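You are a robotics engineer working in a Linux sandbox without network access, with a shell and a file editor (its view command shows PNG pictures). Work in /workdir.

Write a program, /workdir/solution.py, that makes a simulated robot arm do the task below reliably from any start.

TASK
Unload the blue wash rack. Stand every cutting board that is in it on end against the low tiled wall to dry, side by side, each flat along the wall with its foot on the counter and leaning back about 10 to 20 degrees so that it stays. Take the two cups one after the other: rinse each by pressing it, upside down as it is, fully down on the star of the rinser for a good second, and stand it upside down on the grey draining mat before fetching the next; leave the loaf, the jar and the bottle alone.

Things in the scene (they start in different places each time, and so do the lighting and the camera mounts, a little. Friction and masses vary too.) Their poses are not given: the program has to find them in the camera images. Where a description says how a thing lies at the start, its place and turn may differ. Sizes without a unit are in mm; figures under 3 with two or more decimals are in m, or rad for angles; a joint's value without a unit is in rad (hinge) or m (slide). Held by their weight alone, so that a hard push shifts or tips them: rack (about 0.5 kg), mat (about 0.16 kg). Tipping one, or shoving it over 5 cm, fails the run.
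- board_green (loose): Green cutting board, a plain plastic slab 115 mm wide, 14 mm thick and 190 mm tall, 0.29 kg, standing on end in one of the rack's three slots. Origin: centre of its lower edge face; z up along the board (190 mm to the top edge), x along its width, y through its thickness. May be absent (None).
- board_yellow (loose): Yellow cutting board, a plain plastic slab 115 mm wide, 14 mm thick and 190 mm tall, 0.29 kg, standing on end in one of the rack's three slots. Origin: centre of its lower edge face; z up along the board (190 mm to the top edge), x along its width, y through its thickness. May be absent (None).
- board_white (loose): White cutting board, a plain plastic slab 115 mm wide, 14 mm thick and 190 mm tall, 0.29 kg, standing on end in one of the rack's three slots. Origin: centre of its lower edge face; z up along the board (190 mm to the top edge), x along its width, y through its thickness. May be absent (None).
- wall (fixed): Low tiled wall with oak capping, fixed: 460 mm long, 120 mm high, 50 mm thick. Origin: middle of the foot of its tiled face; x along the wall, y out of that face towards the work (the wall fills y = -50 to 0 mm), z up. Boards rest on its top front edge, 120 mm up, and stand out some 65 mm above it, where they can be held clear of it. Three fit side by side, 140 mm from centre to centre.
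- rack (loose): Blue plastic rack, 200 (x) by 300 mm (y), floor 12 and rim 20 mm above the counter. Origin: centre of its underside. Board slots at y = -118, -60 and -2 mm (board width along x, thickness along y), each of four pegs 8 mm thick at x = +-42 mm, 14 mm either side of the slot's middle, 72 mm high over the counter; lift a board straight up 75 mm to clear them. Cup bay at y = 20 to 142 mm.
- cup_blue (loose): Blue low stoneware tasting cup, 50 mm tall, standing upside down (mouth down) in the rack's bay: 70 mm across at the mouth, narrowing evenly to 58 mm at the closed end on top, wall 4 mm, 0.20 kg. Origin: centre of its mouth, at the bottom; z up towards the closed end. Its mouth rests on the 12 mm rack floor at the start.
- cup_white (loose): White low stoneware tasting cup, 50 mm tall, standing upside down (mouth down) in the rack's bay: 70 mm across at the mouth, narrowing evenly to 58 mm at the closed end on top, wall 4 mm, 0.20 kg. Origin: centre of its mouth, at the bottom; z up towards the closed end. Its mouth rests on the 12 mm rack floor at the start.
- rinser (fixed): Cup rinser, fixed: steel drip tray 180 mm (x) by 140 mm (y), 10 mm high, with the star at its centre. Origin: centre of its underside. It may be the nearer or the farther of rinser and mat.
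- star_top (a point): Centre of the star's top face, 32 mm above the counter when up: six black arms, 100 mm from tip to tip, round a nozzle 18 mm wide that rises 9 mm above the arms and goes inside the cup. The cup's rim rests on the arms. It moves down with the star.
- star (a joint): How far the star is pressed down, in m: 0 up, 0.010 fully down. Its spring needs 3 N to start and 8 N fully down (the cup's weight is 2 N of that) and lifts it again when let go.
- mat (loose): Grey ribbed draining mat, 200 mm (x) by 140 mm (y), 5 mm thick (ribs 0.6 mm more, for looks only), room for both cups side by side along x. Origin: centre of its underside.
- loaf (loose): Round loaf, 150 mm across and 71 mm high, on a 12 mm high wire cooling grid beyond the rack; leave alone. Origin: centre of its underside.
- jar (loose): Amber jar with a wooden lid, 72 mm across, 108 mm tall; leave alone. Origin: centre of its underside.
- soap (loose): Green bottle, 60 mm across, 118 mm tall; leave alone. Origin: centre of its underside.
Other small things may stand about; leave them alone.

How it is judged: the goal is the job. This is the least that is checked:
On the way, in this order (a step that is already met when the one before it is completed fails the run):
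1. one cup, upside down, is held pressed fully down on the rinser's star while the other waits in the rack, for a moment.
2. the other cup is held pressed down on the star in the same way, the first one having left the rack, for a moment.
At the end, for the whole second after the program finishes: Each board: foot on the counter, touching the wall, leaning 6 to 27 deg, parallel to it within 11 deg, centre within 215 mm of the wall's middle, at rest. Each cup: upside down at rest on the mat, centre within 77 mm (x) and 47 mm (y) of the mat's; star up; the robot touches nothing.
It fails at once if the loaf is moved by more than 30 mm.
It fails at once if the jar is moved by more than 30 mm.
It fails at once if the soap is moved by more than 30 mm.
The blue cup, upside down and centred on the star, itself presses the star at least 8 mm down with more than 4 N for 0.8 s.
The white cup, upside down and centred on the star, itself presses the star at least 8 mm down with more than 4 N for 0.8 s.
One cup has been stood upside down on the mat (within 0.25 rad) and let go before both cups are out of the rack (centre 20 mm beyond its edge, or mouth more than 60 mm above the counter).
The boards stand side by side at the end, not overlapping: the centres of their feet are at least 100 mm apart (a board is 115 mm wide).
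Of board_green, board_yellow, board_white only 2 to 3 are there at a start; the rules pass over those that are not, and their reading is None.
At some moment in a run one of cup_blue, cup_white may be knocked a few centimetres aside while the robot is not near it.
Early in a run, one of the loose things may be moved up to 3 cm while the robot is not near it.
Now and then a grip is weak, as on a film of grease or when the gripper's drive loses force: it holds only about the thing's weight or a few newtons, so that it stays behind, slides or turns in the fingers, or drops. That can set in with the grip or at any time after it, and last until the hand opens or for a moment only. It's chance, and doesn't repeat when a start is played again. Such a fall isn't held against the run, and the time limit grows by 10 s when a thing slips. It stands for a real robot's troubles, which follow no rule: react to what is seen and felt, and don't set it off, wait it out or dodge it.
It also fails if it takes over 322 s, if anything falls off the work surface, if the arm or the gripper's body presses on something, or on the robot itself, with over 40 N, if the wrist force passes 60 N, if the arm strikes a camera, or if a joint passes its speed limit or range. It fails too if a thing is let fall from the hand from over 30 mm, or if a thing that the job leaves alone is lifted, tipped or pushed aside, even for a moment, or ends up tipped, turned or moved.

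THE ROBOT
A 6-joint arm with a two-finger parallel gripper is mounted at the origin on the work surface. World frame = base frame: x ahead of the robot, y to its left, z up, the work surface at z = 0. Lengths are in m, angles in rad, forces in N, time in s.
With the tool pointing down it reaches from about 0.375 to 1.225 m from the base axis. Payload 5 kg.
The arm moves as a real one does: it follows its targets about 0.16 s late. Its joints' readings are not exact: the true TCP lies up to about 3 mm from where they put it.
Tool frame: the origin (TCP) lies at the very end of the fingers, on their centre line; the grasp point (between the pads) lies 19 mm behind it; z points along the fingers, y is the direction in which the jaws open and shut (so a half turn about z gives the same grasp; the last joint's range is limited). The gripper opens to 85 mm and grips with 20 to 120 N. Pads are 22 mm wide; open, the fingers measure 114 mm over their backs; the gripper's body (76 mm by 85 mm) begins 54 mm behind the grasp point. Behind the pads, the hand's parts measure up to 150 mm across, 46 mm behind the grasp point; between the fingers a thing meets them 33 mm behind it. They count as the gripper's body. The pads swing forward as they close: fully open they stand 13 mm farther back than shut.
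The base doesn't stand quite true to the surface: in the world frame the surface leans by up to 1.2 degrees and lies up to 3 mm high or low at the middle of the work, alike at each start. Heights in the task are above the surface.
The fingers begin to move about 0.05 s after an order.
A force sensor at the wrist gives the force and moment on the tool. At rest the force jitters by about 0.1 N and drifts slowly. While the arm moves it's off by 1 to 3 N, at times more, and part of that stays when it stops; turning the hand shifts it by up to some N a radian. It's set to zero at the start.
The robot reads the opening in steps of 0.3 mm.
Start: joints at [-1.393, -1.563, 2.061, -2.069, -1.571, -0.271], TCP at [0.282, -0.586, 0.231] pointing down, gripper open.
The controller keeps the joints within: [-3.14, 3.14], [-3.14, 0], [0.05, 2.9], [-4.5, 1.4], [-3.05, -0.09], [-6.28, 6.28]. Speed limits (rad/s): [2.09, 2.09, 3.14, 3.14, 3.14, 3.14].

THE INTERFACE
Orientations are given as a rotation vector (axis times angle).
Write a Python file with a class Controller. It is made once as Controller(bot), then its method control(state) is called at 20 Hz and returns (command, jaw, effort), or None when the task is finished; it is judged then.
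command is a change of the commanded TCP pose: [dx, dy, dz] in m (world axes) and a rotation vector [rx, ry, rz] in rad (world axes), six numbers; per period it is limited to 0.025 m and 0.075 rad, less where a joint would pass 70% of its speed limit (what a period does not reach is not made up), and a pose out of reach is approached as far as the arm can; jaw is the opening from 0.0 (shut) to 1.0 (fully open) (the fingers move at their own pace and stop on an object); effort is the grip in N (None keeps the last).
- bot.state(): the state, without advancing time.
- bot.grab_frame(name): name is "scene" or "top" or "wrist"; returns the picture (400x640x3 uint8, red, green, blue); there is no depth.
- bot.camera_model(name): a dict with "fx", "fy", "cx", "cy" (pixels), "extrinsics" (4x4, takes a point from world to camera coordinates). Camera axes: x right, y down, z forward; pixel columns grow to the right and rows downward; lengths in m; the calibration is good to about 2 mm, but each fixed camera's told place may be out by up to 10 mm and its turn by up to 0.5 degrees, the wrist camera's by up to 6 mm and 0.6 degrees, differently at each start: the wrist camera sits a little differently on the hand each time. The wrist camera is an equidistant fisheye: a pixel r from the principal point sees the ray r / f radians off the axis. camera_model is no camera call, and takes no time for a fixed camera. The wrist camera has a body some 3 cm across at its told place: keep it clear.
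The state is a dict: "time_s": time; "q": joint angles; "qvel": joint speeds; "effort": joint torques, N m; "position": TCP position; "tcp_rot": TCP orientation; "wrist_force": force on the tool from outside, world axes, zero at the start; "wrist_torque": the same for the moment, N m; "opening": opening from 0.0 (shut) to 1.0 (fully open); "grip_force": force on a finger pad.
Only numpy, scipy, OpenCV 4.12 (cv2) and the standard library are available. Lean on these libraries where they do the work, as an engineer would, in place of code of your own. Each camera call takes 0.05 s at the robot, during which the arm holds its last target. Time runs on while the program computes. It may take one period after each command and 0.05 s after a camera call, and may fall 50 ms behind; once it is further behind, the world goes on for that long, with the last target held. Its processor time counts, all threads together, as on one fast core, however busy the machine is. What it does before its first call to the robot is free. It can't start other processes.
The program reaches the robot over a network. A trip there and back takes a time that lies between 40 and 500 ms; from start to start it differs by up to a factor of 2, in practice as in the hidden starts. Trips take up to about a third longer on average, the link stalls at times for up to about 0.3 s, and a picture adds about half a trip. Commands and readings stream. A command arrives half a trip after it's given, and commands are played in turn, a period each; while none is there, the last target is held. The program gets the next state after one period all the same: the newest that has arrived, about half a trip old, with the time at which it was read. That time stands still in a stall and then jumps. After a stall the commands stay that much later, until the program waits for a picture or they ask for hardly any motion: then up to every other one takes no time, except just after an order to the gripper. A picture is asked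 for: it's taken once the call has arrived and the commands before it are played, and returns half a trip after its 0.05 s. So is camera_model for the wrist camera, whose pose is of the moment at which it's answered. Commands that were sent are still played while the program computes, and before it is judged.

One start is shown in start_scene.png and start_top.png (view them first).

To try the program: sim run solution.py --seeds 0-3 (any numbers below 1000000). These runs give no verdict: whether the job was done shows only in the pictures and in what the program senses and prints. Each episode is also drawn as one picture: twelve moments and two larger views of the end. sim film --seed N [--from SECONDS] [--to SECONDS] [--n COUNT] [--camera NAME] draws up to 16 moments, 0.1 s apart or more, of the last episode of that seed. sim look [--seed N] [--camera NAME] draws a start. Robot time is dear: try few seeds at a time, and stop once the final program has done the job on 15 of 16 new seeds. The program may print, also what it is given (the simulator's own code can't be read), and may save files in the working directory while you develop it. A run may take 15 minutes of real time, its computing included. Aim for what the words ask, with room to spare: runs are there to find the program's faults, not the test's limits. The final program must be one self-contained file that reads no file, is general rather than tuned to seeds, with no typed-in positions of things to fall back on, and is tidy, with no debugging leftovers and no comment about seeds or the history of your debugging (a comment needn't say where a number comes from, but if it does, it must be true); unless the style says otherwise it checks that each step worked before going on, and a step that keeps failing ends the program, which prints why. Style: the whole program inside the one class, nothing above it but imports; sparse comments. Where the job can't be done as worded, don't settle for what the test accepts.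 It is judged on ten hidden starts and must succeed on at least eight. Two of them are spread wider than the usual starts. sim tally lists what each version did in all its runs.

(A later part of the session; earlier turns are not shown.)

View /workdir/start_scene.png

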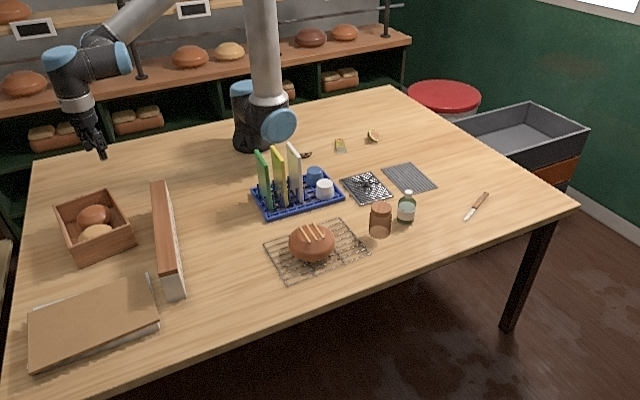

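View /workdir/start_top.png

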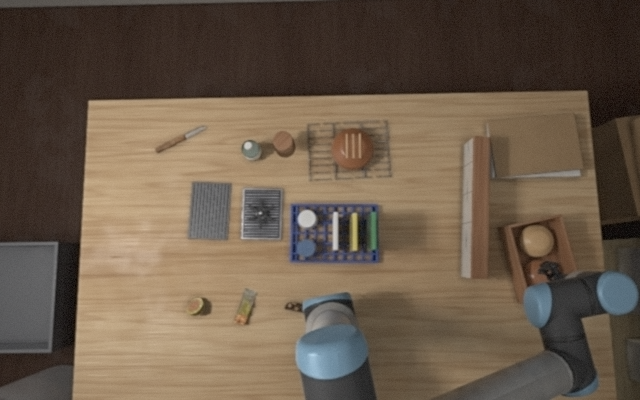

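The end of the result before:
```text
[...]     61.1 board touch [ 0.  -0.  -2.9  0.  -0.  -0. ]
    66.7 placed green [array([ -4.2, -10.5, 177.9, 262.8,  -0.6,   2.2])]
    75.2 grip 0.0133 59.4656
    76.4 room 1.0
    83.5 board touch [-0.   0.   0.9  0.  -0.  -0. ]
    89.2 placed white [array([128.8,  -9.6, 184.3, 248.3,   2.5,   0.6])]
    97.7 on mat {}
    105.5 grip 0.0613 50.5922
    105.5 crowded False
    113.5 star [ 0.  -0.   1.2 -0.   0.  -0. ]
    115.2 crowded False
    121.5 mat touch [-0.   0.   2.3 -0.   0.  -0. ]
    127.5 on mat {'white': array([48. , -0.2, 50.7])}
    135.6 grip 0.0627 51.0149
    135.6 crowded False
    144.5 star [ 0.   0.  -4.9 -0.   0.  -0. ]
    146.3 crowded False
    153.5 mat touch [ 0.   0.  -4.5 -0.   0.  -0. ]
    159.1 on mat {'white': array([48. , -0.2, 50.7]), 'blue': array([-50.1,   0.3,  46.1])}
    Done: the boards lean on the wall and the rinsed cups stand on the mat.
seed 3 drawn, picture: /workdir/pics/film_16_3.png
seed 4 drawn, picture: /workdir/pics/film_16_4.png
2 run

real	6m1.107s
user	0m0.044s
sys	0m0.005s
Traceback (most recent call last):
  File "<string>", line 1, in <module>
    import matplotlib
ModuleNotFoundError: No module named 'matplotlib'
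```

```bash
cd /workdir; cat > dev/pl.py <<'E'
import pickle,sys,numpy as np
np.set_printoptions(precision=1,suppress=True,linewidth=200)
L=pickle.load(open(f'dev/r_{sys.argv[1]}.pkl','rb'))['L']
for r in L[(L[:,0]>=float(sys.argv[2]))&(L[:,0]<=float(sys.argv[3]))][::int(sys.argv[4])]:
    print('%.2f z%.1f c%.1f F %.1f %.1f %.1f T %.2f %.2f w%.1f g%.1f'%(r[0],r[3]*1e3,r[6]*1e3,*r[7:12],r[13],r[14]))
E
cat > dev/g.py <<'E'
import pickle,sys,numpy as np,cv2
out=[]
for id in sys.argv[1:]:
    L=pickle.load(open(f'dev/r_{id}.pkl','rb'))['L'];im=np.full((330,1900,3),255,'uint8');k=1880/L[-1,0]
    for t in range(0,int(L[-1,0]),10): cv2.line(im,(int(t*k),0),(int(t*k),330),(220,)*3);cv2.putText(im,str(t),(int(t*k),325),0,.4,(0,0,0))
    for y in range(0,100,10): cv2.line(im,(0,290-3*y),(1900,290-3*y),(220,)*3)
    for y,c in((L[:,3]*300,(150,150,150)),(L[:,13],(0,150,0)),(L[:,14],(255,0,0)),(np.hypot(L[:,7],L[:,8]),(0,170,255)),(L[:,9],(0,0,255))):
        cv2.polylines(im,[np.c_[L[:,0]*k,290-3*y].astype('int32')],0,c)
    cv2.putText(im,id,(5,15),0,.5,(0,0,0));out.append(im)
cv2.imwrite('dev/a.png',np.vstack(out))
E
python3 dev/g.py 921193 639519; python3 dev/pl.py 921193 116 132 4; echo; python3 dev/pl.py 639519 37.8 39.3 2;echo;  python3 dev/pl.py 639519 110.5 114.5 3
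```

View /workdir/dev/a.png

View /workdir/pics/film_16_3.png

```text

37.84 z147.3 c144.0 F 1.7 -0.9 -3.1 T -0.70 0.01 w13.3 g57.8
37.91 z146.9 c143.4 F 1.5 -1.1 -3.4 T -0.70 0.01 w13.3 g57.8
38.02 z146.2 c142.8 F 1.6 -0.8 -3.3 T -0.69 0.01 w13.3 g57.8
38.13 z145.6 c142.2 F 1.6 -1.2 -3.1 T -0.70 0.02 w13.3 g57.8
38.21 z145.1 c141.6 F 1.5 -1.1 -3.1 T -0.70 0.01 w13.3 g57.8
38.29 z144.6 c141.0 F 1.8 -1.0 -3.1 T -0.70 0.01 w13.3 g57.8
38.42 z143.8 c140.4 F 1.9 -1.0 -3.1 T -0.71 0.02 w13.3 g57.8
38.53 z143.1 c139.8 F 1.5 -1.0 -3.0 T -0.71 0.02 w13.3 g57.8
38.62 z142.6 c139.2 F 2.1 -1.1 -0.9 T -0.55 -0.07 w13.3 g57.9
38.73 z142.4 c142.5 F 1.0 -0.9 7.6 T 0.37 0.39 w13.3 g59.2
38.83 z142.1 c142.5 F -2.2 -0.5 18.0 T 1.49 1.24 w13.3 g61.0
38.94 z142.0 c142.5 F -5.6 -0.7 28.4 T 2.51 2.14 w13.3 g63.9
39.02 z141.8 c142.5 F -8.2 -0.5 36.5 T 3.20 2.87 w13.3 g66.9
39.12 z141.7 c142.5 F -11.2 -0.8 45.0 T 3.87 3.67 w13.3 g70.5
39.24 z142.2 c142.5 F -2.0 1.2 11.5 T 1.50 1.28 w13.3 g60.6

110.51 z52.5 c49.9 F 1.7 -0.9 -2.1 T -0.03 -0.01 w61.0 g54.0
110.66 z52.1 c49.0 F 1.8 -0.6 -2.0 T -0.03 -0.02 w61.0 g54.0
110.79 z51.5 c48.1 F 1.7 -0.9 -1.9 T -0.06 -0.02 w61.0 g54.0
110.94 z50.7 c47.2 F 1.9 -0.8 -1.8 T -0.04 -0.04 w61.0 g54.0
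111.12 z49.6 c46.3 F 1.8 -0.7 -1.9 T -0.03 -0.02 w61.0 g54.0
111.26 z48.8 c45.4 F 2.1 -0.9 -1.9 T -0.04 -0.00 w61.0 g54.0
111.42 z47.9 c44.5 F 1.1 -1.4 0.8 T -0.16 0.14 w61.0 g54.4
111.57 z47.1 c43.6 F 1.1 -1.4 1.1 T -0.18 0.17 w61.0 g54.5
111.72 z46.2 c42.7 F 1.0 -1.5 1.7 T -0.21 0.20 w61.0 g54.5
111.86 z45.4 c41.8 F 0.7 -1.5 2.1 T -0.24 0.21 w61.0 g54.6
111.94 z44.9 c40.9 F 0.8 -1.7 2.4 T -0.24 0.24 w61.0 g54.6
112.16 z43.6 c40.0 F 0.7 -1.7 3.0 T -0.28 0.27 w61.0 g54.7
112.29 z42.8 c39.1 F 0.4 -1.9 3.3 T -0.30 0.29 w61.0 g54.8
112.47 z41.8 c38.2 F 0.5 -1.8 4.0 T -0.31 0.32 w61.0 g54.8
112.61 z41.0 c37.3 F 0.4 -2.1 4.2 T -0.33 0.33 w61.0 g54.9
112.76 z40.1 c36.4 F 0.5 -2.1 4.7 T -0.39 0.37 w61.0 g55.0
112.92 z39.2 c35.5 F 0.3 -2.0 5.1 T -0.39 0.38 w61.0 g55.1
113.05 z38.4 c34.6 F 0.3 -2.3 5.3 T -0.43 0.41 w61.0 g55.1
113.18 z38.0 c38.2 F -2.5 -4.1 18.7 T -1.03 1.10 w61.0 g57.1
113.37 z37.7 c38.2 F -5.6 -6.7 33.4 T -1.77 1.92 w61.0 g59.3
113.51 z37.4 c38.2 F -7.8 -8.8 45.0 T -2.37 2.52 w61.0 g61.0
113.67 z38.3 c38.2 F 3.2 0.2 6.4 T 0.31 -0.46 w61.0 g55.2
113.81 z38.6 c38.2 F 3.0 0.3 5.6 T 0.31 -0.43 w61.0 g55.1
113.97 z38.7 c38.2 F 3.1 0.6 5.4 T 0.35 -0.43 w61.0 g55.1
114.10 z38.7 c38.2 F 3.1 0.6 5.3 T 0.34 -0.44 w61.0 g55.1
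114.27 z38.7 c38.2 F 3.0 0.7 5.3 T 0.34 -0.44 w61.0 g55.1
114.42 z38.7 c38.2 F 2.9 0.6 5.5 T 0.34 -0.44 w61.0 g55.1
```

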